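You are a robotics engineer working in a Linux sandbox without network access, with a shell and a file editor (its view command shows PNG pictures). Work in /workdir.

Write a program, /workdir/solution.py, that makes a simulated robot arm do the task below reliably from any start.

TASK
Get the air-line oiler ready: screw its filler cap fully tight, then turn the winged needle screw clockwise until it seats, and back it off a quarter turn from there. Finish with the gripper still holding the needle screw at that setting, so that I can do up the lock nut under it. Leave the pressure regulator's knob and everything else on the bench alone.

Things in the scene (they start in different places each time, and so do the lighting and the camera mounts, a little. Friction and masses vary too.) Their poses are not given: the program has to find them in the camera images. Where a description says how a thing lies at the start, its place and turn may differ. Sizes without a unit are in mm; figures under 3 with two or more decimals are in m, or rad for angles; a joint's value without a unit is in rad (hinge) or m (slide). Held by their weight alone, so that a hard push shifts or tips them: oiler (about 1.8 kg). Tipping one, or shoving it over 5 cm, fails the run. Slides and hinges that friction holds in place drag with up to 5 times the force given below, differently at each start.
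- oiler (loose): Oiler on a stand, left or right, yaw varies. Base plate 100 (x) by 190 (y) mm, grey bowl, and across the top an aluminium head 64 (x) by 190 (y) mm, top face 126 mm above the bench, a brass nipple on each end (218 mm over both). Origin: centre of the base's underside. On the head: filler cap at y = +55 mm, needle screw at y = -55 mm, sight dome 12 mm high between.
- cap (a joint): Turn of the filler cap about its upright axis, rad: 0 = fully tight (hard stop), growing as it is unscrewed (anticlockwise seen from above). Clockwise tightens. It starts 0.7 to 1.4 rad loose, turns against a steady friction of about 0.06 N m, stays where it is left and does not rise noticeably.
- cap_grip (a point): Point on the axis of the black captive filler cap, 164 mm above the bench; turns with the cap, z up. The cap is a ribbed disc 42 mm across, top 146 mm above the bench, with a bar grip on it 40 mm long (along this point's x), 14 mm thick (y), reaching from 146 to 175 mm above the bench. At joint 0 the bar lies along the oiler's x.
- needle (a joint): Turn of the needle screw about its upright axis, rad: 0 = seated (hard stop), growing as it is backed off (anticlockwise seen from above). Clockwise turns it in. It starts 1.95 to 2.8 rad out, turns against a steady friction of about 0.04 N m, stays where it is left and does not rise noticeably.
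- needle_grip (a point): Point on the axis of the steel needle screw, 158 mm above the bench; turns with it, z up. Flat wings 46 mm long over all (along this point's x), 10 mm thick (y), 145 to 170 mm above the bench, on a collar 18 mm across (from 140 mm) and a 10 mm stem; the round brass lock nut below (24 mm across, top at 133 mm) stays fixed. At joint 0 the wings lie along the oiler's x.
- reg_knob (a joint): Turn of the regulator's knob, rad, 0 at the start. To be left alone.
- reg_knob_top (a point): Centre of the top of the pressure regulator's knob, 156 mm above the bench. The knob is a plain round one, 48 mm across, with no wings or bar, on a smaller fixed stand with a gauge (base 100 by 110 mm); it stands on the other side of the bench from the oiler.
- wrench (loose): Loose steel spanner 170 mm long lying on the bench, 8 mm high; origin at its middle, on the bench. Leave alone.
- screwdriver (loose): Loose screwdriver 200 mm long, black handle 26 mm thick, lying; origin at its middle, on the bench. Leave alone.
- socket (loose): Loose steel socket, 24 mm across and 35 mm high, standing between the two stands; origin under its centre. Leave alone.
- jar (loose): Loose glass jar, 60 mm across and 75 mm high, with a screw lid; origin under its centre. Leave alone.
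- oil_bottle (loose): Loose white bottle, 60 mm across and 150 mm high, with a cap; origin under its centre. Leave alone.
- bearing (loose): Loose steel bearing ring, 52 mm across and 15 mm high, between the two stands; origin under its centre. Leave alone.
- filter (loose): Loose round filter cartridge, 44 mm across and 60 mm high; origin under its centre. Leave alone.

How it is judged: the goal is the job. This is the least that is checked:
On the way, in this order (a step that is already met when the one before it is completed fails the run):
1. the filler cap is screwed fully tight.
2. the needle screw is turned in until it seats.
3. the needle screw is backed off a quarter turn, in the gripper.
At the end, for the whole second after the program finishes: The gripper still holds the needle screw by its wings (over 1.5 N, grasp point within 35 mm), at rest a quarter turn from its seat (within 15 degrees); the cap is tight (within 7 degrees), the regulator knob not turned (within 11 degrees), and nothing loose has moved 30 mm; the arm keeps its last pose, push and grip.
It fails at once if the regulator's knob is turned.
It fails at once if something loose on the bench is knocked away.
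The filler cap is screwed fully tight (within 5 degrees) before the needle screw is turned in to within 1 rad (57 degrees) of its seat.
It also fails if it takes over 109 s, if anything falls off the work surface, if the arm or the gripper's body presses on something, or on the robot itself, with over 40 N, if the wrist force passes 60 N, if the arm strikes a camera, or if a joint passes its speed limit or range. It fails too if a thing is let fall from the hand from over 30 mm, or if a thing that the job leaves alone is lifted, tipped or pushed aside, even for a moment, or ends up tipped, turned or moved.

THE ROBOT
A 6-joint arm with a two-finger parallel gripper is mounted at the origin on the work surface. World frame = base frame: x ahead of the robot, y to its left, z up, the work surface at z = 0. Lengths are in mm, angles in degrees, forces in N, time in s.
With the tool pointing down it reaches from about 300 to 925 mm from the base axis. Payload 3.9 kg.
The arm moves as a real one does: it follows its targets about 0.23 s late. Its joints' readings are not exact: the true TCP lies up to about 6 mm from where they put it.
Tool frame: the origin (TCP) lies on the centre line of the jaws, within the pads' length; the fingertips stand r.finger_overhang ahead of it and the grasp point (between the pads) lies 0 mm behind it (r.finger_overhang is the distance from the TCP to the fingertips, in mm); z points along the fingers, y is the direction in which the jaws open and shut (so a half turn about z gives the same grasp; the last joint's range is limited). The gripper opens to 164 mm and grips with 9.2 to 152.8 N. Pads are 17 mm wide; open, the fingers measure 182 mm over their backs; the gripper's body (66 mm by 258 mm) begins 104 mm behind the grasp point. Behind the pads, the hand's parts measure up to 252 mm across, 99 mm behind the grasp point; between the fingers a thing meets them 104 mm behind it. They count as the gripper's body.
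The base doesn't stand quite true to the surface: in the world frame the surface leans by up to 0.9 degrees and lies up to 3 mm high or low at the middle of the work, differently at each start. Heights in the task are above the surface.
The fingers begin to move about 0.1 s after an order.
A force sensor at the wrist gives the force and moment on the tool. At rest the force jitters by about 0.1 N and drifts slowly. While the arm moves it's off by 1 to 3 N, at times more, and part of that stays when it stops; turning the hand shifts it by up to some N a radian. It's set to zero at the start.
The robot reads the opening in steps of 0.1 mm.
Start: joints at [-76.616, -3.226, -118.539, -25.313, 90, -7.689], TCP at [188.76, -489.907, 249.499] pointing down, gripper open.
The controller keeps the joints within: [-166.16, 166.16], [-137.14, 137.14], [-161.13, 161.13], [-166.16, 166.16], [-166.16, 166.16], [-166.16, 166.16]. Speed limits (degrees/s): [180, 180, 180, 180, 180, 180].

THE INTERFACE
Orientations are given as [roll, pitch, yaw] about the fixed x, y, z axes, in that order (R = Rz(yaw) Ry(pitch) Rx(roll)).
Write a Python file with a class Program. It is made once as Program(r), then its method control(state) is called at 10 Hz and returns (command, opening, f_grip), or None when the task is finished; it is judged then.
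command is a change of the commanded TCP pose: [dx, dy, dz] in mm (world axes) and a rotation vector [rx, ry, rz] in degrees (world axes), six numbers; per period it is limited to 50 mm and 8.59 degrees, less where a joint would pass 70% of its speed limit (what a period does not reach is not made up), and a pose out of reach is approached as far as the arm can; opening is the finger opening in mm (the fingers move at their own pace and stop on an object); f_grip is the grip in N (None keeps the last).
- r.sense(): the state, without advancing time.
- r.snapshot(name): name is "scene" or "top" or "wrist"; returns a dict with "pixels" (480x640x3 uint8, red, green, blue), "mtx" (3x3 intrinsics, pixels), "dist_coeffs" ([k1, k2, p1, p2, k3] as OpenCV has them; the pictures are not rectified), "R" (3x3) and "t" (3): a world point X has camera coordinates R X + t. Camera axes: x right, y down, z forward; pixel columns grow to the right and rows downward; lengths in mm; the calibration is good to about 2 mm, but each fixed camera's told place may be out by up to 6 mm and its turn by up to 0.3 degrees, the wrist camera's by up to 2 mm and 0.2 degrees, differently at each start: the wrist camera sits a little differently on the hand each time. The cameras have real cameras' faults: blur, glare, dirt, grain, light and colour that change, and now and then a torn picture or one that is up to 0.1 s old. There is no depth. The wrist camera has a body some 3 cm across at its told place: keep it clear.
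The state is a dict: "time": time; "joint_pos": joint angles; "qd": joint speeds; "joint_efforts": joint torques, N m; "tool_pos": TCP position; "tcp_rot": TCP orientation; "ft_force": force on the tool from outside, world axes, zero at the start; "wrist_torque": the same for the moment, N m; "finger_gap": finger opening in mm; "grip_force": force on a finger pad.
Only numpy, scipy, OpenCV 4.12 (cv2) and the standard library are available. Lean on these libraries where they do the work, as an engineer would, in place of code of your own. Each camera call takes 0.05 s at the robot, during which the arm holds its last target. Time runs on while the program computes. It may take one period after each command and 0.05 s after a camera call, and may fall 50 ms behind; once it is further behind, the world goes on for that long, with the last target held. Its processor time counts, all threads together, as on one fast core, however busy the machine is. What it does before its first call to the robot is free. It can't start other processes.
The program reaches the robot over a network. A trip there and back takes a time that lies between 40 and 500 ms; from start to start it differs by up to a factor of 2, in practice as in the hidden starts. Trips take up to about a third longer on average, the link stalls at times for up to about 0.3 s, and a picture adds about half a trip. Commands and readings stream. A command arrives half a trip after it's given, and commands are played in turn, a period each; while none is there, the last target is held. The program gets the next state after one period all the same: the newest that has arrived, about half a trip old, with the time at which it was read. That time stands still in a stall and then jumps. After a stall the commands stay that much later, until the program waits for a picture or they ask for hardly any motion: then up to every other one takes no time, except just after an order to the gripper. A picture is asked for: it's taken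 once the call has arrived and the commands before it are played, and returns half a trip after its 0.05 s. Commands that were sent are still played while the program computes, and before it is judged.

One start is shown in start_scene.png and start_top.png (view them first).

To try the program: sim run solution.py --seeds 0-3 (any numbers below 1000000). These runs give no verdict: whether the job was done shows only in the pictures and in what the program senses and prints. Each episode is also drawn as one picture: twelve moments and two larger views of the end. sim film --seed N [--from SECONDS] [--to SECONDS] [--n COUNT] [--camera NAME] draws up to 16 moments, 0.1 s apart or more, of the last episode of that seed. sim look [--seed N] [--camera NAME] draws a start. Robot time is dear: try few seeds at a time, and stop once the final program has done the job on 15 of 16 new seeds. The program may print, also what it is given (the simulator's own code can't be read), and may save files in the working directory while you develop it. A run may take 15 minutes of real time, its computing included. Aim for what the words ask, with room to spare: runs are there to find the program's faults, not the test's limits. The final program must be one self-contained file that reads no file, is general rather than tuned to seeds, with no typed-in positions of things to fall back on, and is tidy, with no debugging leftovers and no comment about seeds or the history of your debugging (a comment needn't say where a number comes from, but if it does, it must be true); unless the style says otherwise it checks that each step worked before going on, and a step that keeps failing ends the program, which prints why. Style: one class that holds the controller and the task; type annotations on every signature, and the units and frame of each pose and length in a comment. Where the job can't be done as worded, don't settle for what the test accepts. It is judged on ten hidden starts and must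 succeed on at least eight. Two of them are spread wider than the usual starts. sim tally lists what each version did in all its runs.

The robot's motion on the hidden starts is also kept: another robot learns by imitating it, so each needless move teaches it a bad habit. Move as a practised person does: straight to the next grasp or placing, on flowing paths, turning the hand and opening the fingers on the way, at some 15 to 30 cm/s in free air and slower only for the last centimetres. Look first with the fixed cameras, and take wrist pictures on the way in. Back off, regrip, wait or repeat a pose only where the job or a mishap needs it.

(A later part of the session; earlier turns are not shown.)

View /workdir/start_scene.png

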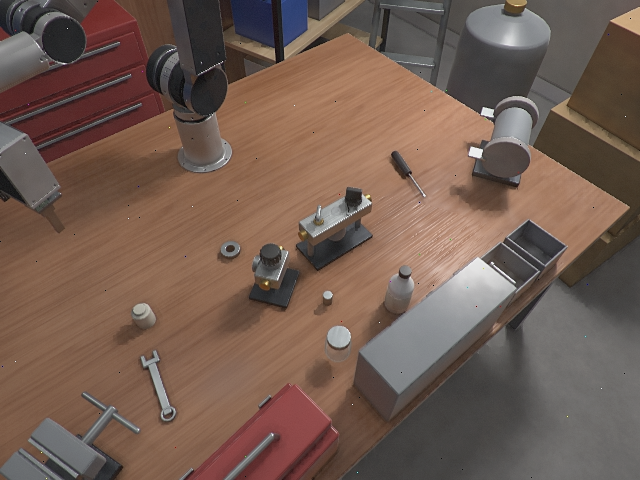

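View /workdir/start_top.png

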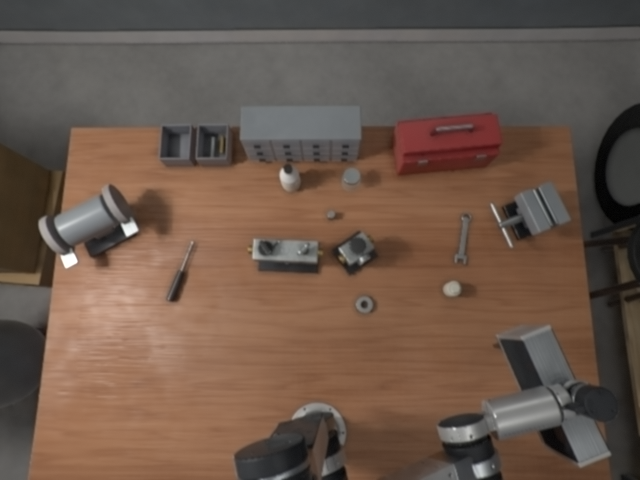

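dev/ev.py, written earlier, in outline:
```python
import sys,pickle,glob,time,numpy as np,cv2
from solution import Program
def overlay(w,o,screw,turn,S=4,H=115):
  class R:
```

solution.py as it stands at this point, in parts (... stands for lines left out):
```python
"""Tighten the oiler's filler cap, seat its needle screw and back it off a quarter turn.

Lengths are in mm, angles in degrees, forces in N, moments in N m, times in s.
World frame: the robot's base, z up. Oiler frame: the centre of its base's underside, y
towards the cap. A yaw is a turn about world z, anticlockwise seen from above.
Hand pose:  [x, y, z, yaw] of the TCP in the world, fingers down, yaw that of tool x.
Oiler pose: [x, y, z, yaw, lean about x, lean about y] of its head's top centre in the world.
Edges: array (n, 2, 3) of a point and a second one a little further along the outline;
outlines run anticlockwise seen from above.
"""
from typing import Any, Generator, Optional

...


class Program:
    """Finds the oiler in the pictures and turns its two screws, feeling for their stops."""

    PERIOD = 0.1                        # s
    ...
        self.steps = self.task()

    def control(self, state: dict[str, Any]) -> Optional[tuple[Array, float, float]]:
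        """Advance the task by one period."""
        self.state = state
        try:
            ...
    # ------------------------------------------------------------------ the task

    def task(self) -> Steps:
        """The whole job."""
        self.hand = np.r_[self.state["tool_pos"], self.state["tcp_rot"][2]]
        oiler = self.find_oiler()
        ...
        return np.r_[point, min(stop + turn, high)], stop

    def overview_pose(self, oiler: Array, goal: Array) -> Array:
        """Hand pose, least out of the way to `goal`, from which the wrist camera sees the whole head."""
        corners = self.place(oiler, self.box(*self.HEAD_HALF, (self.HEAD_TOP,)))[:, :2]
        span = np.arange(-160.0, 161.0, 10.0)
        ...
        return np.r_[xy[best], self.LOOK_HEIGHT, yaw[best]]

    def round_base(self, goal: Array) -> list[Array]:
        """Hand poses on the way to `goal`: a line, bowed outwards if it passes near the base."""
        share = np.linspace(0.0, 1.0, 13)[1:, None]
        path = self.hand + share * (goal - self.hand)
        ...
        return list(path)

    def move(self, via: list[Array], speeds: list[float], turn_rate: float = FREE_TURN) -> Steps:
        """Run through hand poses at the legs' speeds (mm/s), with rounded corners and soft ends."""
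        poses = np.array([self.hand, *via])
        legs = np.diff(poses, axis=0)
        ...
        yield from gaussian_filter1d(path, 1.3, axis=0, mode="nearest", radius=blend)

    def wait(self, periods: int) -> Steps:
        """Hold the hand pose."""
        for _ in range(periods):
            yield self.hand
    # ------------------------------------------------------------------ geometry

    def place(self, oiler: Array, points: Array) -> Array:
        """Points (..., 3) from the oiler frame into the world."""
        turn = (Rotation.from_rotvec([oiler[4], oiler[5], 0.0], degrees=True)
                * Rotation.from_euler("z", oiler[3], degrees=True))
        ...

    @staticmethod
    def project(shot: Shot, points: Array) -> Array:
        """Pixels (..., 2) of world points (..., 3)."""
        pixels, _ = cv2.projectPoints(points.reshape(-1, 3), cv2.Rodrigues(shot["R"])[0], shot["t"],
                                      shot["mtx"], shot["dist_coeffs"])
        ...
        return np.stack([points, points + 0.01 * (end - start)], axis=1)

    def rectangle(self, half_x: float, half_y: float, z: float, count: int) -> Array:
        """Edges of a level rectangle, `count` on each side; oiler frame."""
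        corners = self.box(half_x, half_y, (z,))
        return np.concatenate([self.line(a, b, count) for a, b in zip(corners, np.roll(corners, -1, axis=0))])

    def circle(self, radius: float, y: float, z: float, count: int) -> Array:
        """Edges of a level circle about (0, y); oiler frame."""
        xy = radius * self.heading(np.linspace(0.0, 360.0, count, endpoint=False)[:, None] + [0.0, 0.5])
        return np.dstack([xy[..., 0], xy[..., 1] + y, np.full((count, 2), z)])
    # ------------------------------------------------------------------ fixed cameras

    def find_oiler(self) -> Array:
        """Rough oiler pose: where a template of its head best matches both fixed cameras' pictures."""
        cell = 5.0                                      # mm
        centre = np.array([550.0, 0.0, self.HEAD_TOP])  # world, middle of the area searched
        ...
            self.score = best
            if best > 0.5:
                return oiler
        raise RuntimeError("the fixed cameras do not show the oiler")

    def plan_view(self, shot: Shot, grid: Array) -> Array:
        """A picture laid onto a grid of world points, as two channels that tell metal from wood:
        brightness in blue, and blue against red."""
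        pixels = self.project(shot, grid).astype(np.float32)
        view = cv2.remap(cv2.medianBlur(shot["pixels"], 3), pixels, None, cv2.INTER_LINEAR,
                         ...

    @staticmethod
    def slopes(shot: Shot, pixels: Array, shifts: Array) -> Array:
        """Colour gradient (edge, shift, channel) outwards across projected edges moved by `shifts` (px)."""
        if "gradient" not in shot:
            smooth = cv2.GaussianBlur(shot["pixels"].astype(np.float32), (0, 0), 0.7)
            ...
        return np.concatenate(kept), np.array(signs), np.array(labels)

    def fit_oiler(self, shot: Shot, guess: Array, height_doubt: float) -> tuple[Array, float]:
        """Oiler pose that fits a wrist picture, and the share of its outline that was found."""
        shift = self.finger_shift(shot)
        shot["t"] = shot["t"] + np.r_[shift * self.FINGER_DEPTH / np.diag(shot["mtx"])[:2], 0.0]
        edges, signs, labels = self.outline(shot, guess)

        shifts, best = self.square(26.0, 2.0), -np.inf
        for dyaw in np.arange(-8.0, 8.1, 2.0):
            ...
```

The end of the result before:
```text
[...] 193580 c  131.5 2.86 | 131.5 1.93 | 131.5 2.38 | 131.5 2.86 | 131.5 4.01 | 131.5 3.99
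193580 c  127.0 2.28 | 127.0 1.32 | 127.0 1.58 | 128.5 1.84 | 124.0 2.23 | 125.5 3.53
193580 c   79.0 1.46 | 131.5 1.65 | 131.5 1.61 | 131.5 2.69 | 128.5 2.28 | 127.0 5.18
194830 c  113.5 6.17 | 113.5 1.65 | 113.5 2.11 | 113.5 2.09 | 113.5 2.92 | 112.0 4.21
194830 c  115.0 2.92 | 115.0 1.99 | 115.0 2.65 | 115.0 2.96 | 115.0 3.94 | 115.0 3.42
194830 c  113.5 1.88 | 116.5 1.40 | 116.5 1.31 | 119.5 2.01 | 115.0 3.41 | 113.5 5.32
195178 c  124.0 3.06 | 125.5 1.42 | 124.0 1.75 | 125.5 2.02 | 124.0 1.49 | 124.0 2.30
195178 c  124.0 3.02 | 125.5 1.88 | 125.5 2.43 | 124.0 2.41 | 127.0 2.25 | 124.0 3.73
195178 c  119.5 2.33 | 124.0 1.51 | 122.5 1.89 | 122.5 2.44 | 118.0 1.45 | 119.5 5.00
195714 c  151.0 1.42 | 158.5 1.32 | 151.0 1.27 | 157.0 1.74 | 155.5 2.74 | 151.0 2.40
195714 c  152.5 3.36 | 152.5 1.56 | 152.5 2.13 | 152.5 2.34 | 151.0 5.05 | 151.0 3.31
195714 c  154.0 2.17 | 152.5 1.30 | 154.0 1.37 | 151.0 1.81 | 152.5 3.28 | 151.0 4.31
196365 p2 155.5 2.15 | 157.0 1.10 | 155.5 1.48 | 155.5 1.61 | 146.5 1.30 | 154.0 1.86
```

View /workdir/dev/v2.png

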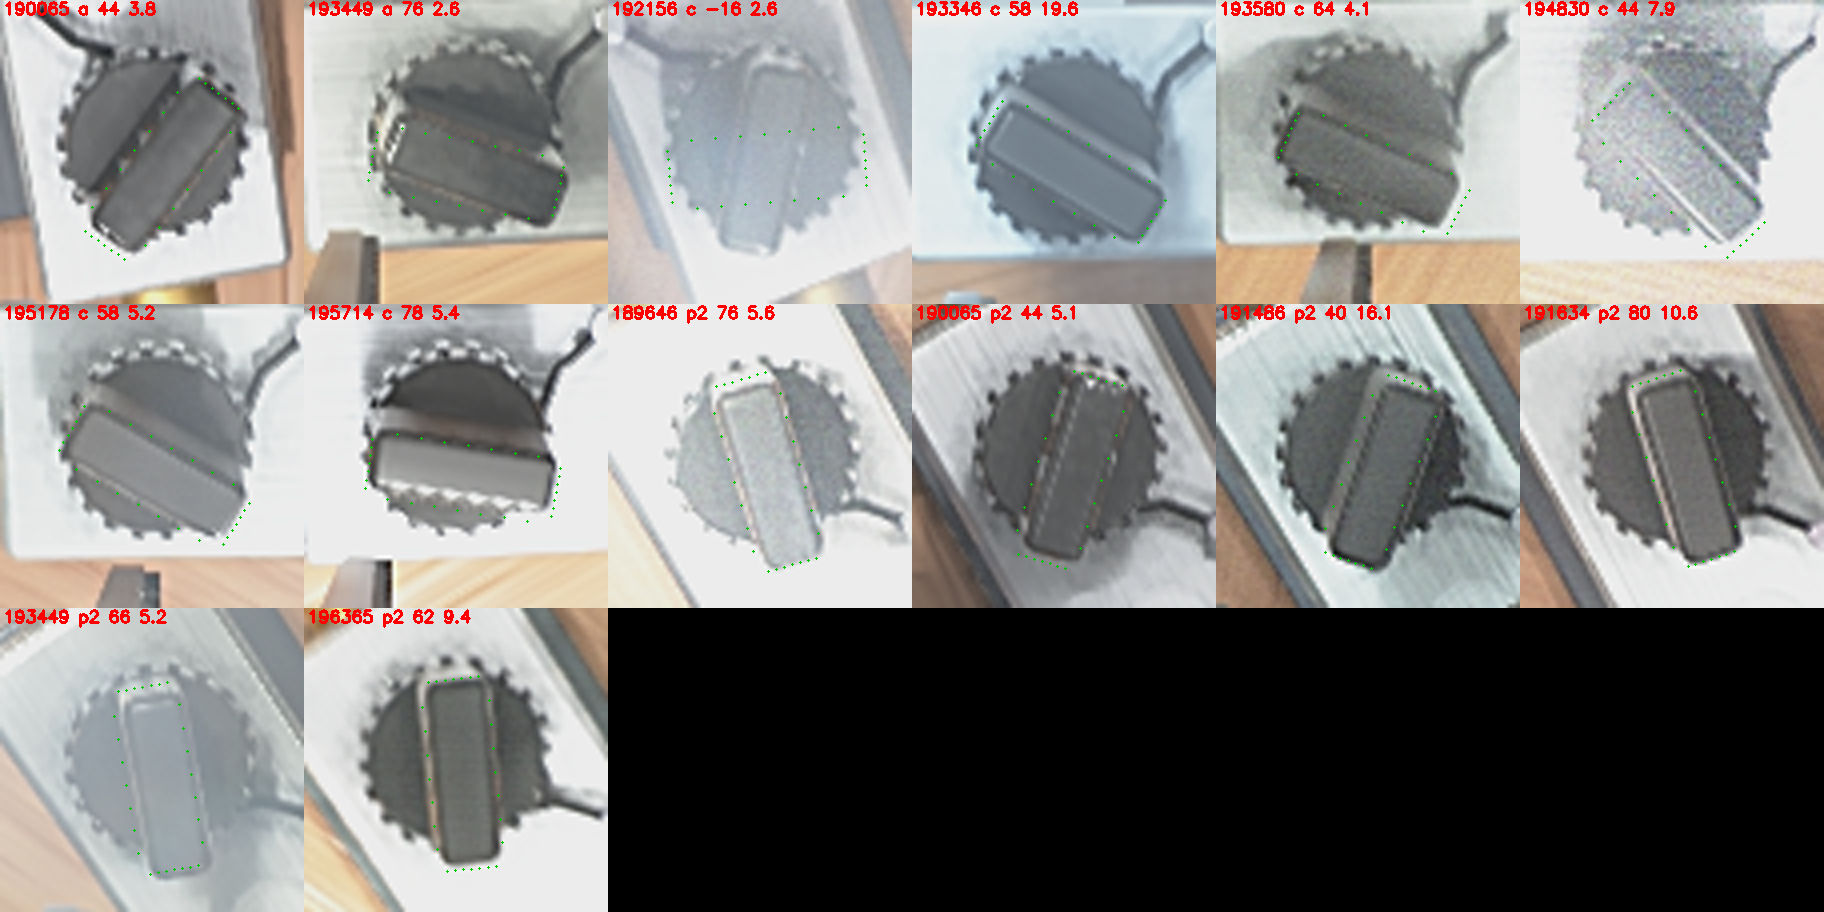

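```bash
cd /workdir; cat > solution.py <<'E'
"""Tighten the oiler's filler cap, seat its needle screw and back it off a quarter turn.

Lengths are in mm, angles in degrees, forces in N, moments in N m, times in s.
World frame: the robot's base, z up. Oiler frame: the centre of its base's underside, y
towards the cap. A yaw is a turn about world z, anticlockwise seen from above.
Hand pose:  [x, y, z, yaw] of the TCP in the world, fingers down, yaw that of tool x.
Oiler pose: [x, y, z, yaw, lean about x, lean about y] of its head's top centre in the world.
Edges: array (n, 2, 3 or 2) of a point and a second one a little further along an outline;
outlines run anticlockwise seen from above.
"""
from typing import Any, Generator, Optional

import cv2
import numpy as np
from scipy.ndimage import gaussian_filter1d
from scipy.optimize import approx_fprime, least_squares
from scipy.spatial.transform import Rotation

Array = np.ndarray
Shot = dict[str, Any]                   # a picture and its calibration, as r.snapshot gives it
Screw = dict[str, Any]                  # Program.CAP or Program.NEEDLE
Steps = Generator[Array, None, Any]     # yields the hand pose to command in each period


class Program:
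    """Finds the oiler in the pictures and turns its two screws, feeling for their stops."""

    PERIOD = 0.1                        # s
    TRIES = 3

    # The oiler; mm, oiler frame.
    HEAD_HALF = (32.0, 95.0)
    HEAD_TOP = 126.0
    PLATE_HALF = (50.0, 95.0)
    # y: its axis; thickness: of its grip; seen_at: height at which the grip's edges are sought;
    # hold: TCP height on the grip; loose: its turn at the start, degrees; drag: most friction, N m.
    CAP = dict(name="filler cap", y=55.0, thickness=14.0, seen_at=166.0, hold=164.0,
               loose=(40.0, 80.0), drag=0.30)
    NEEDLE = dict(name="needle screw", y=-55.0, thickness=10.0, seen_at=166.0, hold=161.0,
                  loose=(112.0, 160.0), drag=0.20)
    BACK_OFF = 90.0                     # degrees

    # Moving.
    OPENING = 50.0                      # mm, on the way to a grip
    CLEARANCE = 34.0                    # mm above a hold, where the fingertips pass over both grips
    OVERVIEW_HEIGHT = 225.0             # mm, world z of the TCP for the first wrist picture
    WRIST_RANGE = 164.0                 # degrees either way, last joint, short of its limit
    BASE_ROOM = 340.0                   # mm, least distance of the TCP from the base axis
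    FREE_SPEED = 280.0                  # mm/s
    NEAR_SPEED = 90.0                   # mm/s, with the fingertips beside a grip
    FREE_TURN = 80.0                    # degrees/s

    # Turning a screw. The oiler spins on the bench almost as easily as its screws turn, so the
    # hand presses it down meanwhile.
    GRIP = 40.0                         # N
    PRESS = 18.0                        # N
    PRESS_DEPTH = 1.0                   # mm, first sink of the hand, before the force is fed back
    GIVE = np.array([0.07, 0.07, 0.05])  # mm/s per N along the world axes
    SENSOR_LEVER = 0.25                 # m, from the grip up to the wrist sensor
    SCREW_TURN = 65.0                   # degrees/s
    SCREW_BRAKING = 80.0                # degrees/s^2
    STOP_TORQUE = 0.11                  # N m above the running friction
    STOP_LEAD = 2.0                     # degrees that the command may run ahead at a stop
    STOP_WINDOW = 12.0                  # degrees between a stop as felt and as seen

    # The wrist camera.
    CLEAR_ROWS = 255                    # px, rows of its picture that the hand does not cover
    # Fingertip edges at OPENING in its picture if it sits exactly as told; px, (u, v) to (u, v).
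    FINGER_EDGES = ((317.5, 263.2, 317.1, 283.2), (313.3, 263.2, 311.6, 283.2),
                    (305.9, 260.2, 312.4, 260.2), (313.7, 262.0, 316.7, 262.0),
                    (304.8, 261.1, 297.0, 279.1), (389.9, 260.2, 397.4, 260.2),
                    (399.5, 261.3, 418.0, 279.3), (386.4, 264.2, 385.5, 277.2))
    FINGER_DEPTH = 238.0                # mm, of those edges along the camera's z

    def __init__(self, r: Any) -> None:
        cv2.setNumThreads(1)
        self.r = r
        self.state: dict[str, Any] = {}
        self.hand = np.zeros(4)         # hand pose last commanded
        self.opening = self.OPENING     # mm, commanded
        self.turn_rate = 0.0            # degrees/s, commanded while a screw is turned
        self.rest_load = np.zeros(3)    # N, world: what load() reads with an empty hand
        self.rest_torque = 0.0          # N m about world z, likewise
        self.arm_offset = 0.0           # mm, of the TCP sideways from the plane of the first joint
        self.steps = self.task()

    def control(self, state: dict[str, Any]) -> Optional[tuple[Array, float, float]]:
        """Advance the task by one period."""
        self.state = state
        try:
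            pose = next(self.steps)
        except StopIteration:
            return None
        except RuntimeError as why:
            print(f"Stopped: {why}.")
            return None
        step, self.hand = pose - self.hand, pose.copy()
        return np.r_[step[:3], 0.0, 0.0, step[3]], self.opening, self.GRIP

    # ------------------------------------------------------------------ the task

    def task(self) -> Steps:
        """The whole job."""
        self.hand = np.r_[self.state["tool_pos"], self.state["tcp_rot"][2]]
        self.arm_offset = self.hand[:2] @ self.heading(self.state["joint_pos"][0] + 90.0)
        oiler = self.find_oiler()
        oiler, _ = yield from self.screw_home(self.CAP, oiler, from_afar=True)
        _, seat = yield from self.screw_home(self.NEEDLE, oiler, from_afar=False)
        yield from self.back_off(seat)

    def screw_home(self, screw: Screw, oiler: Array, from_afar: bool) -> Steps:
        """Grip a screw and turn it clockwise onto its stop, keeping hold of it.

        Returns the oiler pose and the hand's yaw at the stop.
        """
        least, most = screw["loose"]
        for _ in range(self.TRIES):
            yield from self.go_to_look(screw, oiler, (least + most) / 2.0, from_afar)
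            oiler, turn = yield from self.look(screw, oiler, (least, most), from_afar)
            from_afar = False
            hold, stop = self.hold_pose(screw, oiler, turn)
            yield from self.move([hold + [0.0, 0.0, self.CLEARANCE, 0.0], hold], [200.0, self.NEAR_SPEED])
            fault = "the fingers did not close on its grip"
            if (yield from self.grip(screw)):
                felt = yield from self.turn_to_stop(screw, stop)
                if felt is not None and abs(felt - stop) < self.STOP_WINDOW:
                    print(f"The {screw['name']} is on its stop after {hold[3] - felt:.0f} degrees, "
                          f"{felt - stop:+.1f} from where the picture put it.")
                    return oiler, felt
                least, fault = 0.0, "no stop was felt where the picture put it"
            print(f"The {screw['name']}: {fault}.")
        yield from self.move([self.let_go()], [self.NEAR_SPEED])
        raise RuntimeError(f"the {screw['name']} could not be screwed home: {fault}")

    def go_to_look(self, screw: Screw, oiler: Array, turn: float, from_afar: bool) -> Steps:
        """Carry the hand towards a screw expected `turn` from its stop, as far as the place for a picture."""
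        hold, _ = self.hold_pose(screw, oiler, turn)
        if from_afar:
            path = self.round_base(self.overview_pose(oiler, hold))
            yield from self.move(path, [self.FREE_SPEED] * len(path))
        else:
            view = hold + np.r_[-20.0 * self.heading(hold[3]), 48.0, 0.0]
            clear = self.let_go()
            clear[3] += np.clip(view[3] - clear[3], -15.0, 15.0)
            yield from self.move([clear, view], [150.0, self.FREE_SPEED])

    def let_go(self) -> Array:
        """Open the fingers; returns the hand pose straight above, clear of the grips."""
        self.opening = self.OPENING
        return self.hand + [0.0, 0.0, self.CLEARANCE, 0.0]

    def look(self, screw: Screw, oiler: Array, turns: tuple[float, float], from_afar: bool) -> Steps:
        """Take a wrist picture; returns the oiler pose and the screw's turn from its stop."""
        yield from self.wait(3)
        for needed in np.linspace(0.62, 0.45, self.TRIES):
            shot = self.wrist_shot()
            seen, share = self.fit_oiler(shot, oiler, 5.0 if from_afar else 1.0)
            yield from self.wait(1)
            if share > needed:
                self.hand = self.measured_hand()
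                return seen, self.grip_turn(shot, seen, screw, turns)
        raise RuntimeError(f"the wrist camera cannot make out the oiler round its {screw['name']}")

    def grip(self, screw: Screw) -> Steps:
        """Close the fingers and start to press down; returns whether they hold the screw's grip."""
        self.opening = 0.0
        yield from self.wait(4)
        self.rest_load = self.load()
        self.rest_torque = self.state["wrist_torque"][2]
        for _ in range(3):
            yield self.hand - [0.0, 0.0, self.PRESS_DEPTH / 3.0, 0.0]
        for _ in range(20):
            if self.holds(screw):
                return True
            yield self.hand
        return False

    def turn_to_stop(self, screw: Screw, stop: float) -> Steps:
        """Turn clockwise, braking towards the yaw `stop`, until the torque rises.

        Returns the hand's yaw when it did, or None.
        """
        start = self.hand[3]
        last = max(stop - self.STOP_WINDOW, self.yaw_range(self.hand)[0])
        drags: list[float] = []
        self.turn_rate = 0.0
        for _ in range(120):
            yaw = self.measured_hand()[3]
            torque = self.state["wrist_torque"][2] - self.rest_torque
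            drag = np.median(drags[-8:]) if len(drags) > 3 else screw["drag"]
            if yaw > stop + self.STOP_WINDOW:
                drag = screw["drag"] + self.STOP_TORQUE     # this early, only a jam counts
            if torque > drag + self.STOP_TORQUE:
                return yaw
            if yaw < last + 0.3 or not self.holds(screw):
                break
            if stop + 5.0 < yaw < start - 6.0:
                drags.append(torque)
            yield self.twist(max(min(stop, yaw) - self.STOP_LEAD, last), self.PRESS)
        return None

    def back_off(self, seat: float) -> Steps:
        """Turn the needle screw out from the yaw `seat`, ease off the pressure and come to rest."""
        goal = seat + self.BACK_OFF
        self.turn_rate = 0.0
        for _ in range(80):
            left = goal - self.measured_hand()[3]
            if not self.holds(self.NEEDLE):
                raise RuntimeError("the needle screw slipped from the fingers")
            if abs(left) < 0.3:
                print(f"Holding the needle screw {self.BACK_OFF - left:.0f} degrees from its seat.")
                return
            yield self.twist(goal, self.PRESS if goal - self.hand[3] > 10.0 else 0.0)
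        raise RuntimeError("the needle screw did not reach its setting")

    # ------------------------------------------------------------------ feeling

    def measured_hand(self) -> Array:
        """Hand pose as last read, its yaw unwrapped to lie near the commanded one."""
        lag = (self.state["tcp_rot"][2] - self.hand[3] + 180.0) % 360.0 - 180.0
        return np.r_[self.state["tool_pos"], self.hand[3] + lag]

    def holds(self, screw: Screw) -> bool:
        """Whether the fingers are pressing on something as thick as the screw's grip."""
        extra = self.state["finger_gap"] - screw["thickness"]
        return self.state["grip_force"] > self.GRIP / 2.0 and -2.0 < extra < 6.0

    def load(self) -> Array:
        """Force on the fingertips, world frame; sideways from the moments, which read steadier."""
        moment = self.state["wrist_torque"]
        return np.array([-moment[1] / self.SENSOR_LEVER, moment[0] / self.SENSOR_LEVER, self.state["ft_force"][2]])

    def twist(self, yaw: float, press: float) -> Array:
        """Next hand pose of a turn towards `yaw`, pressing down with `press` and giving way sideways."""
        left = yaw - self.hand[3]
        rate = min(self.SCREW_TURN, abs(self.turn_rate) + 2.0 * self.SCREW_BRAKING * self.PERIOD,
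                   np.sqrt(2.0 * self.SCREW_BRAKING * abs(left)), abs(left) / self.PERIOD)
        self.turn_rate = np.sign(left) * rate
        velocity = self.GIVE * (self.load() - self.rest_load - [0.0, 0.0, press])
        return self.hand + self.PERIOD * np.r_[velocity, self.turn_rate]

    # ------------------------------------------------------------------ moving

    @staticmethod
    def heading(yaw: float | Array) -> Array:
        """Unit vectors (..., 2) in the world's xy plane at the given yaws."""
        return np.stack([np.cos(np.radians(yaw)), np.sin(np.radians(yaw))], axis=-1)

    def yaw_range(self, where: Array) -> tuple[Array, Array]:
        """Least and greatest yaw that the last joint allows with the TCP at world (x, y) = where[:2]."""
        first_joint = np.degrees(np.arctan2(where[1], where[0])
                                 - np.arcsin(np.clip(self.arm_offset / np.hypot(where[0], where[1]), -1.0, 1.0)))
        return first_joint - self.WRIST_RANGE, first_joint + self.WRIST_RANGE

    def hold_pose(self, screw: Screw, oiler: Array, turn: float) -> tuple[Array, float]:
        """Hand pose on a screw that stands `turn` from its stop, and the hand's yaw at that stop.

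        Of the grips half a turn apart, this is the nearest from which the last joint can make the
        whole turn. Should there be none, the hand starts at the end of its range, a few degrees
        short, and the closing fingers turn the screw in by that much.
        """
        point = self.place(oiler, np.array([0.0, screw["y"], screw["hold"]]))
        low, high = self.yaw_range(point)
        stops = oiler[3] + 180.0 * np.arange(-2, 3)
        stops = stops[stops > low + 5.0]
        short = np.maximum(stops + turn - high, 0.0)
        stop = stops[np.argmin(np.abs(stops + turn - self.hand[3]) + 1000.0 * short)]
        return np.r_[point, min(stop + turn, high)], stop

    def overview_pose(self, oiler: Array, goal: Array) -> Array:
        """Hand pose, least out of the way to `goal`, from which the wrist camera sees the whole head."""
        corners = self.place(oiler, self.box(*self.HEAD_HALF, (self.HEAD_TOP,)))[:, :2]
        span = np.arange(-160.0, 161.0, 10.0)
        dx, dy, dyaw = (g.ravel() for g in np.meshgrid(span, span, np.arange(-60.0, 61.0, 10.0)))
        xy, yaw = goal[:2] + np.c_[dx, dy], goal[3] + dyaw
        ahead = ((corners[:, None] - xy) * self.heading(yaw)).sum(-1)           # mm along tool x
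        aside = ((corners[:, None] - xy) * self.heading(yaw + 90.0)).sum(-1)    # mm across it
        low, high = self.yaw_range(xy.T)
        usable = ((ahead.min(0) > -5.0) & (ahead.max(0) < 215.0) & (np.abs(aside).max(0) < 190.0)
                  & (np.linalg.norm(xy, axis=1) > self.BASE_ROOM) & (low < yaw) & (yaw < high))
        cost = (np.linalg.norm(xy - self.hand[:2], axis=1) + 2.0 * np.hypot(dx, dy)
                + 2.0 * np.abs(yaw - self.hand[3]) + 2.8 * np.abs(dyaw))
        best = np.argmin(cost + 1e4 * ~usable)
        return np.r_[xy[best], self.OVERVIEW_HEIGHT, yaw[best]]

    def round_base(self, goal: Array) -> list[Array]:
        """Hand poses on the way to `goal`: a line, bowed outwards if it passes near the base."""
        share = np.linspace(0.0, 1.0, 13)[1:, None]
        path = self.hand + share * (goal - self.hand)
        radii = np.linalg.norm(path[:, :2], axis=1)
        near = np.argmin(radii[:-1])
        bow = 4.0 * share * (1.0 - share)
        push = max(self.BASE_ROOM - radii[near], 0.0) / bow[near]
        path[:, :2] += bow * push * path[near, :2] / radii[near]
        return list(path)

    def move(self, via: list[Array], speeds: list[float]) -> Steps:
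        """Run through hand poses at the legs' speeds (mm/s), with rounded corners and soft ends."""
        poses = np.array([self.hand, *via])
        legs = np.diff(poses, axis=0)
        spans = np.maximum(np.linalg.norm(legs[:, :3], axis=1) / speeds, np.abs(legs[:, 3]) / self.FREE_TURN)
        times = np.r_[0.0, np.cumsum(spans)]
        blend = 3                       # periods either side of a corner
        ticks = self.PERIOD * np.arange(1 - blend, np.ceil(times[-1] / self.PERIOD) + blend + 1)
        path = np.column_stack([np.interp(ticks, times, axis) for axis in poses.T])
        yield from gaussian_filter1d(path, 1.3, axis=0, mode="nearest", radius=blend)

    def wait(self, periods: int) -> Steps:
        """Hold the hand pose."""
        for _ in range(periods):
            yield self.hand

    # ------------------------------------------------------------------ geometry

    def place(self, oiler: Array, points: Array) -> Array:
        """Points (..., 3) from the oiler frame into the world."""
        turn = (Rotation.from_rotvec([oiler[4], oiler[5], 0.0], degrees=True)
                * Rotation.from_euler("z", oiler[3], degrees=True))
        return (points - [0.0, 0.0, self.HEAD_TOP]) @ turn.as_matrix().T + oiler[:3]

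    @staticmethod
    def project(shot: Shot, points: Array) -> Array:
        """Pixels (..., 2) of world points (..., 3)."""
        pixels, _ = cv2.projectPoints(points.reshape(-1, 3), cv2.Rodrigues(shot["R"])[0], shot["t"],
                                      shot["mtx"], shot["dist_coeffs"])
        return pixels.reshape(*points.shape[:-1], 2)

    @staticmethod
    def box(half_x: float, half_y: float, heights: tuple[float, ...]) -> Array:
        """Corners of a rectangle about the z axis at each height, anticlockwise; oiler frame."""
        return np.array([[sx * half_x, sy * half_y, z] for z in heights
                         for sx, sy in ((1, -1), (1, 1), (-1, 1), (-1, -1))])

    @staticmethod
    def line(start: Array, end: Array, count: int) -> Array:
        """Edges along a straight line, its ends left out; in the frame and units of its ends."""
        points = np.linspace(start, end, count + 2)[1:-1]
        return np.stack([points, points + 0.01 * (end - start)], axis=1)

    def rectangle(self, half_x: float, half_y: float, z: float, count: int) -> Array:
        """Edges of a level rectangle, `count` on each side; oiler frame."""
        corners = self.box(half_x, half_y, (z,))
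        return np.concatenate([self.line(a, b, count) for a, b in zip(corners, np.roll(corners, -1, axis=0))])

    def circle(self, radius: float, y: float, z: float, count: int) -> Array:
        """Edges of a level circle about (0, y); oiler frame."""
        xy = radius * self.heading(np.linspace(0.0, 360.0, count, endpoint=False)[:, None] + [0.0, 0.5])
        return np.dstack([xy[..., 0], xy[..., 1] + y, np.full((count, 2), z)])

    @staticmethod
    def square(reach: float, step: float) -> Array:
        """A square grid of shifts (n, 2) about zero, px."""
        span = np.arange(-reach, reach + step / 2.0, step)
        return np.stack(np.meshgrid(span, span), axis=-1).reshape(-1, 2)

    @staticmethod
    def normals(pixels: Array) -> Array:
        """Outward unit normals, in the picture, of projected edges."""
        along = pixels[:, 1] - pixels[:, 0]
        return np.c_[-along[:, 1], along[:, 0]] / np.linalg.norm(along, axis=1, keepdims=True)

    # ------------------------------------------------------------------ fixed cameras

    def find_oiler(self) -> Array:
        """Rough oiler pose: where a template of its head best matches both fixed cameras' pictures."""
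        cell, reach = 5.0, 110                          # mm per cell; cells either side of the centre
        centre = np.array([550.0, 0.0, self.HEAD_TOP])  # mm, world: middle of the area searched
        span = cell * np.arange(-reach, reach + 1)
        grid = centre + np.stack(np.meshgrid(span, span, 0.0), axis=-1)[:, :, 0]
        x, y = np.meshgrid(cell * np.arange(-10, 11), cell * np.arange(-23, 24))    # mm, oiler frame
        head = (np.abs(x) <= self.HEAD_HALF[0]) & (np.abs(y) <= self.HEAD_HALF[1])
        for _ in range(self.TRIES):
            shots = [self.r.snapshot(name) for name in ("top", "scene")]
            plans = [self.plan_view(shot, grid) for shot in shots]
            best, oiler = -1.0, np.zeros(6)
            for yaw in np.arange(-180.0, 180.0, 7.5):
                warp = cv2.getRotationMatrix2D((reach, reach), yaw, 1.0)
                score = 0.0
                for shot, plan in zip(shots, plans):
                    blue, grey = cv2.split(cv2.warpAffine(plan, warp, plan.shape[:2], borderMode=cv2.BORDER_REFLECT))
                    sight = centre + shot["R"].T @ shot["t"]
                    parallax = warp[:, :2] @ sight[:2] * 25.0 / -sight[2]   # the cap stands above the head
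                    cap = np.hypot(x - parallax[0], y - parallax[1] - self.CAP["y"]) < 22.0
                    for image, shape, weight in ((blue, head & ~cap, 0.3), (grey, head, 0.2)):
                        template = cv2.GaussianBlur(shape.astype(np.float32), (0, 0), 0.7)
                        score = score + weight * cv2.matchTemplate(image, template, cv2.TM_CCOEFF_NORMED)
                _, peak, _, corner = cv2.minMaxLoc(score)
                if peak > best:
                    offset = cell * np.subtract(corner, reach) - [x[0, 0], y[0, 0]]
                    best, oiler = peak, np.r_[centre[:2] + offset @ warp[:, :2], self.HEAD_TOP, yaw, 0.0, 0.0]
            if best > 0.5:
                return oiler
        raise RuntimeError("the fixed cameras do not show the oiler")

    def plan_view(self, shot: Shot, grid: Array) -> Array:
        """A picture laid onto a grid of world points, as two channels that tell metal from wood:
        brightness in blue, and blue against red."""
        pixels = self.project(shot, grid).astype(np.float32)
        view = cv2.remap(cv2.medianBlur(shot["pixels"], 3), pixels, None, cv2.INTER_LINEAR,
                         borderMode=cv2.BORDER_REFLECT)
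        view = np.log(view.astype(np.float32) + 20.0)
        return np.dstack([view[..., 2], view[..., 2] - view[..., 0]])

    # ------------------------------------------------------------------ wrist camera

    def wrist_shot(self) -> Shot:
        """A wrist picture with its gradients, and the camera's place corrected by where it sees the fingertips."""
        shot = dict(self.r.snapshot("wrist"))
        smooth = cv2.GaussianBlur(shot["pixels"].astype(np.float32), (0, 0), 0.7)
        shot["gradient"] = [cv2.Sobel(smooth, -1, du, dv, scale=0.125) for du, dv in ((1, 0), (0, 1))]
        ends = np.reshape(self.FINGER_EDGES, (-1, 2, 2))
        edges = np.concatenate([self.line(a, b, 12) for a, b in ends])
        shift = np.zeros(2)             # px
        for reach, step in ((6.5, 0.5), (0.6, 0.1)):
            shifts = shift + self.square(reach, step)
            slopes = self.slopes(shot, edges, shifts).reshape(len(ends), 12, -1, 3).mean(axis=1)
            shift = shifts[np.argmax(np.sqrt(np.linalg.norm(slopes, axis=-1)).sum(axis=0))]
        shot["t"] = shot["t"] + np.r_[shift * self.FINGER_DEPTH / np.diag(shot["mtx"])[:2], 0.0]
        return shot

    def slopes(self, shot: Shot, pixels: Array, shifts: Array) -> Array:
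        """Colour gradient (edge, shift, channel) outwards across projected edges moved by `shifts` (px)."""
        where = (pixels[:, :1] + shifts).astype(np.float32)
        du, dv = (cv2.remap(gradient, where, None, cv2.INTER_LINEAR) for gradient in shot["gradient"])
        normals = self.normals(pixels).astype(np.float32)
        return du * normals[:, 0, None, None] + dv * normals[:, 1, None, None]

    def outline(self, shot: Shot, oiler: Array) -> tuple[Array, Array, Array]:
        """Edges in view of the head, base plate, cap and lock nut (oiler frame), the sign of the
        step in brightness outwards across each, and the number of the part that each belongs to."""
        # Edges, sign, and the height (mm) of a side that shows in the same shade as the top.
        parts = ((self.rectangle(*self.HEAD_HALF, self.HEAD_TOP - 1.5, 30), -1.0, 0.0),
                 (self.rectangle(*self.PLATE_HALF, 8.0, 30), 1.0, 8.0),
                 (self.circle(21.0, self.CAP["y"], 145.0, 72), 1.0, 8.0),
                 (self.circle(12.0, self.NEEDLE["y"], 132.0, 40), 1.0, 5.0))
        head = np.r_[self.box(36.0, 99.0, (90.0, self.HEAD_TOP)), self.box(15.0, 112.0, (100.0, 115.0))]
        behind_head = cv2.convexHull(self.project(shot, self.place(oiler, head)).astype(np.float32))
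        eye = -shot["R"].T @ shot["t"]
        kept, signs, numbers = [], [], []
        for number, (edges, sign, side) in enumerate(parts):
            world = self.place(oiler, edges)
            facing = np.cross(world[:, 1] - world[:, 0], eye - world[:, 0])[:, 2] < 0.0
            edges[facing, :, 2] -= side
            pixels = self.project(shot, self.place(oiler, edges[:, 0]))
            seen = pixels[:, 1] < self.CLEAR_ROWS
            if edges[..., 2].max() < head[:, 2].min():
                seen &= [cv2.pointPolygonTest(behind_head, pixel, False) < 0 for pixel in pixels]
            kept.append(edges[seen])
            signs += [sign] * seen.sum()
            numbers += [number] * seen.sum()
        return np.concatenate(kept), np.array(signs, np.float32), np.array(numbers)

    def slide_outline(self, shot: Shot, guess: Array) -> Array:
        """Oiler pose near `guess`, shifted and turned so that its outline lies best on a wrist picture."""
        edges, signs, _ = (values[::3] for values in self.outline(shot, guess))
        shifts, best = self.square(26.0, 2.0), -np.inf
        for dyaw in np.arange(-10.0, 10.1, 2.0):
            trial = guess + [0.0, 0.0, 0.0, dyaw, 0.0, 0.0]
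            pixels = self.project(shot, self.place(trial, edges))
            slopes = self.slopes(shot, pixels, shifts) * signs[:, None, None]
            score = np.tanh(np.maximum(slopes[..., 0], slopes[..., 2]) / 8.0).mean(axis=0)
            if score.max() > best:
                best, oiler, targets = score.max(), trial, pixels[:, 0] + shifts[np.argmax(score)]
        points = self.place(oiler, edges[:, 0])
        oiler[:2] += least_squares(lambda d: (self.project(shot, points + np.r_[d, 0.0]) - targets).ravel(),
                                   np.zeros(2)).x
        return oiler

    def fit_oiler(self, shot: Shot, guess: Array, height_doubt: float) -> tuple[Array, float]:
        """Oiler pose that fits a wrist picture, and the share of its outline that was found.

        Each part's outline may shrink or grow a little, as rounded edges do with the light.
        `height_doubt` (mm) is how far the height of `guess` may be off.
        """
        insets = [1.0, 0.0, 0.0, 0.0]   # mm
        fit, prior = np.r_[self.slide_outline(shot, guess), insets], np.r_[guess, insets]
        doubt = np.array([30.0, 30.0, height_doubt, 10.0, 0.5, 0.5, 1.0, 0.3, 0.7, 0.7])
        for reach in (4.0, 2.5, 2.0, 1.5):  # px
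            edges, signs, numbers = self.outline(shot, fit)
            inward = np.cross([0.0, 0.0, 1.0], edges[:, 1] - edges[:, 0])[:, None]
            inward /= np.linalg.norm(inward, axis=-1, keepdims=True)

            def drawn(values: Array) -> Array:
                return self.project(shot, self.place(values, edges + inward * values[6:][numbers, None, None]))

            pixels = drawn(fit)
            normals = self.normals(pixels)
            steps = np.arange(-reach, reach + 0.01, 0.25)
            slopes = (self.slopes(shot, pixels, steps[:, None] * normals[:, None]) * signs[:, None, None]).max(-1)
            peaks = slopes.argmax(axis=1)
            weights = (peaks > 0) * (peaks < len(steps) - 1) * np.clip(slopes.max(axis=1) / 8.0, 0.0, 1.0)
            jacobian = approx_fprime(fit, lambda values: (drawn(values)[:, 0] * normals).sum(axis=1), 0.01)
            matrix = np.r_[0.5 * weights[:, None] * jacobian, np.diag(1.0 / doubt)]
            wanted = np.r_[0.5 * weights * steps[peaks], (prior - fit) / doubt]
            fit = fit + least_squares(lambda d: matrix @ d - wanted, np.zeros(len(fit)), jac=lambda d: matrix.copy(),
                                      loss="soft_l1", f_scale=0.5, ftol=1e-4).x
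        return fit[:6], float(weights.mean())

    def grip_turn(self, shot: Shot, oiler: Array, screw: Screw, turns: tuple[float, float]) -> float:
        """Turn of a screw from its stop: the direction, within `turns`, of the straight edges over its axis."""
        half = screw["thickness"] / 2.0 + 3.0
        lines = np.concatenate([self.line(np.array([-16.0, y, screw["seen_at"]]), np.array([16.0, y, screw["seen_at"]]), 16)
                                for y in np.arange(-half, half + 0.1, 0.75)])
        trials = np.arange(turns[0] - 8.0, turns[1] + 8.0, 1.5)
        scores = []
        for turn in trials:
            edges = lines @ Rotation.from_euler("z", turn, degrees=True).as_matrix().T + [0.0, screw["y"], 0.0]
            pixels = self.project(shot, self.place(oiler, edges))
            slopes = np.tanh(self.slopes(shot, pixels, np.zeros((1, 2))).mean(axis=-1) / 5.0)
            scores.append(np.square(slopes.reshape(-1, 16).mean(axis=1)).mean())
        return float(trials[np.argmax(gaussian_filter1d(scores, 1.0))])
E
cat > dev/a9.py <<'E'
import sys; sys.path.insert(0,'dev')
from ev import *
class R:
    def snapshot(s,n): return cur
P.r=R()
for f in sorted(glob.glob('dev/data/[ac]_*.pkl')+glob.glob('dev/data/p2*')):
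    tag=f.split('/')[-1].split('_')[0]; d=pickle.load(open(f,'rb'))
    if tag=='p2': x,y,phi=d['coarse']; g=np.array([x,y,126,phi,0,0.]); W=d['w']
    else:
        W=[s for s in d['shots'] if s['name']=='wrist']; g=d['fits'][0][0][0]
        if tag=='c': W=W[::2]
    o0=None; print(f[9:])
    for i,cur in enumerate(W):
        t=time.process_time(); w=P.wrist_shot(); o,q=P.fit_oiler(w,g if i==0 else o0,5. if i==0 else 1.)
        if i==0:o0=o
        sc=P.CAP if i==0 else P.NEEDLE
        print('  ',w['t']-cur['t'],o,'%.2f'%q,P.place(o,np.array([0,-55,161.]))[:2],P.grip_turn(w,o,sc,sc['loose']),P.grip_turn(w,o,sc,(0,sc['loose'][1])),'%.2f'%(time.process_time()-t))
E
python3 dev/a9.py; python3 - <<'E'
import pickle,numpy as np
d=pickle.load(open('/workdir/dev/data/a_193449.pkl','rb'))
for s,*_ in d['log'][::40]:
    q=s['joint_pos'];p=s['tool_pos']; print(np.round(q,1), -p[0]*np.sin(np.radians(q[0]))+p[1]*np.cos(np.radians(q[0])), q[0]-q[5]-s['tcp_rot'][2])
E
```

```text
a_190065.pkl
   [-1.28  0.77  0.  ] [ 507.73 -277.78  124.88    7.14    0.34   -1.27] 0.79 [ 513.79 -332.56] 44.0 44.5 0.22
   [-1.21  1.2   0.  ] [ 503.29 -275.93  124.71    1.75    0.42   -0.94] 0.79 [ 504.4  -331.16] 129.5 128.5 0.22
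a_193449.pkl
   [-0.86  1.97  0.  ] [415.15 226.41 128.35 -19.88  -0.07   0.18] 0.75 [396.55 174.73] 66.5 67.0 0.19
   [-0.93  1.97  0.  ] [407.14 232.31 131.01 -25.58   0.61  -0.09] 0.78 [383.33 182.33] 138.5 139.0 0.21
c_192156.pkl
   [-0.5  0.7  0. ] [ 639.45 -110.06  133.31   38.3    -0.07    0.3 ] 0.80 [ 673.72 -153.18] 57.5 58.0 0.20
   [-0.36  0.84  0.  ] [ 640.13 -111.74  133.3    38.31   -0.04    0.5 ] 0.73 [ 674.53 -154.87] 134.0 134.5 0.23
   [-0.36  0.7   0.  ] [ 640.84 -110.14  133.2    38.13   -0.41    0.41] 0.88 [ 675.05 -153.15] 132.5 131.5 0.23
   [-0.43  0.56  0.  ] [ 639.47 -109.79  133.53   38.36   -0.2     0.21] 0.80 [ 673.73 -152.79] 134.0 134.5 0.24
c_193346.pkl
   [-1.93  0.7   0.  ] [ 621.36 -191.03  128.47  -14.31    0.55   -0.44] 0.87 [ 607.5  -244.66] 59.0 58.0 0.18
   [-1.85  1.27  0.  ] [ 623.29 -191.95  128.43  -15.74   -0.03   -0.21] 0.70 [ 608.24 -244.87] 125.0 125.5 0.19
   [-1.85  0.56  0.  ] [ 621.78 -192.02  128.37  -14.62    0.97   -0.76] 0.78 [ 607.44 -245.82] 128.0 127.0 0.22
   [-1.71  0.7   0.  ] [ 622.47 -191.83  128.76  -14.06    0.88   -0.67] 0.73 [ 608.7 -245.7] 125.0 125.5 0.18
c_193580.pkl
   [-0.64  1.97  0.  ] [559.02 156.97 125.1  -58.97   0.09  -1.05] 0.83 [511.26 128.56] 65.0 64.0 0.18
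   [-0.57  2.11  0.  ] [559.87 156.12 128.41 -59.33   0.28  -1.18] 0.75 [511.86 127.89] 131.0 131.5 0.22
   [-0.43  1.97  0.  ] [560.59 156.2  125.51 -59.24   0.07  -1.05] 0.81 [512.69 128.03] 126.5 125.5 0.23
   [-0.5   2.11  0.  ] [559.62 155.34 125.06 -59.56   0.73  -1.17] 0.78 [511.5  127.04] 128.0 127.0 0.20
c_194830.pkl
   [-0.64  1.27  0.  ] [435.84 227.83 132.98  15.52   0.31   0.06] 0.80 [450.59 174.65] 44.0 44.5 0.31
   [-0.86  1.97  0.  ] [436.68 227.35 132.94  14.94   0.42   0.1 ] 0.77 [450.91 173.95] 111.5 112.0 0.17
   [-0.86  1.27  0.  ] [436.4  227.4  133.09  15.13   0.44   0.22] 0.66 [450.89 174.04] 114.5 115.0 0.19
   [-0.64  0.56  0.  ] [437.16 227.48 133.15  14.87   0.33  -0.73] 0.75 [450.83 174.12] 114.5 113.5 0.19
c_195178.pkl
   [-1.85  1.27  0.  ] [535.59 249.25 128.71  31.28   0.08  -0.11] 0.85 [564.08 202.2 ] 59.0 58.0 0.17
   [-1.93  1.55  0.  ] [535.75 249.09 128.71  30.67   0.21  -0.14] 0.86 [563.73 201.65] 123.5 122.5 0.19
   [-1.93  1.41  0.  ] [535.68 248.87 129.11  30.95   0.25  -0.55] 0.79 [563.63 201.55] 123.5 124.0 0.19
   [-1.71  1.27  0.  ] [536.15 249.21 128.59  30.78   0.3   -0.27] 0.82 [564.14 201.78] 120.5 119.5 0.21
c_195714.pkl
   [-2.85  2.11  0.  ] [581.96 188.78 128.37 -27.07   0.39   0.21] 0.82 [557.05 139.57] 78.5 77.5 0.69
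   [-2.92  1.97  0.  ] [584.97 189.56 128.34 -27.63   0.36   1.27] 0.83 [560.24 140.61] 152.0 152.5 0.22
   [-2.78  1.41  0.  ] [581.54 188.46 130.2  -27.35   0.49   0.1 ] 0.79 [556.33 139.31] 152.0 152.5 0.29
   [-2.71  1.27  0.  ] [582.86 188.49 128.27 -27.69  -0.8   -0.01] 0.75 [557.29 140.28] 150.5 151.0 0.25
p2_189646.pkl
   [-0.86  1.97  0.  ] [463.88 255.19 131.78  -7.82   0.13  -0.08] 0.76 [456.34 200.62] 77.0 77.5 0.13
   [-0.86  1.27  0.  ] [464.03 254.69 131.29  -8.27  -0.07  -0.1 ] 0.77 [456.06 200.31] 152.0 152.5 0.18
p2_190065.pkl
   [-1.5  0.7  0. ] [ 505.74 -277.72  128.04    7.25    0.02   -1.56] 0.75 [ 511.73 -332.29] 44.0 44.5 0.18
   [-1.28  1.27  0.  ] [ 508.18 -277.81  127.96    6.71    0.17   -1.05] 0.83 [ 513.96 -332.54] 128.0 128.5 0.18
p2_191486.pkl
   [-2.78  1.9   0.  ] [ 604.47 -265.46  129.44   41.02    0.09    0.01] 0.84 [ 640.57 -307.01] 41.0 41.5 0.12
   [-2.85  1.48  0.  ] [ 605.23 -266.69  129.41   41.2     0.14    0.13] 0.87 [ 641.54 -308.16] 147.5 148.0 0.16
p2_191634.pkl
   [-0.86 -0.7   0.  ] [ 510.78 -260.78  125.69  -42.41    0.12    0.08] 0.82 [ 473.73 -301.46] 80.0 80.5 0.15
   [-0.86 -0.91  0.  ] [ 510.71 -261.69  125.68  -42.36    0.33   -0.3 ] 0.74 [ 473.47 -302.53] 143.0 143.5 0.18
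p2_193449.pkl
   [-0.93  2.11  0.  ] [415.18 226.51 127.2  -19.8    0.14  -0.43] 0.69 [396.29 174.68] 66.5 67.0 0.17
   [-0.93  1.97  0.  ] [415.86 225.53 132.15 -19.6    0.33  -0.31] 0.82 [397.22 173.51] 140.0 139.0 0.21
p2_196365.pkl
   [-1.35  0.56  0.  ] [654.53  86.04 127.   -20.03  -0.09  -0.07] 0.82 [635.65  34.42] 62.0 62.5 0.17
   [-1.35 -0.14  0.  ] [654.88  85.7  128.96 -20.36  -0.03   0.18] 0.82 [635.85  34.15] 153.5 154.0 0.22
[ -76.6   -3.2 -118.6  -25.3   90.    -7.7] 70.22513285932907 -7.291960358202232e-06
[  25.2   -4.3 -123.8  -29.6   90.    47.7] 70.23508396830059 4.695341004889997e-09
[  25.     2.4 -128.2  -40.7   90.   -31.4] 70.07967856903241 4.47134392800308e-06
[  25.     2.4 -128.2  -40.7   90.    50.5] 70.29079921756701 -1.15363942754243e-06
[  13.8  -14.  -135.7  -31.7   90.  -100.7] 70.21861306899181 1.4496663425234146e-07
[  15.6  -10.9 -140.4  -39.5   90.1  -27.5] 70.56301923101498 1.577882194681024e-05
[  15.7  -10.9 -140.4  -39.5   90.1   47.1] 70.99825693724912 -0.00011349964561446768
```

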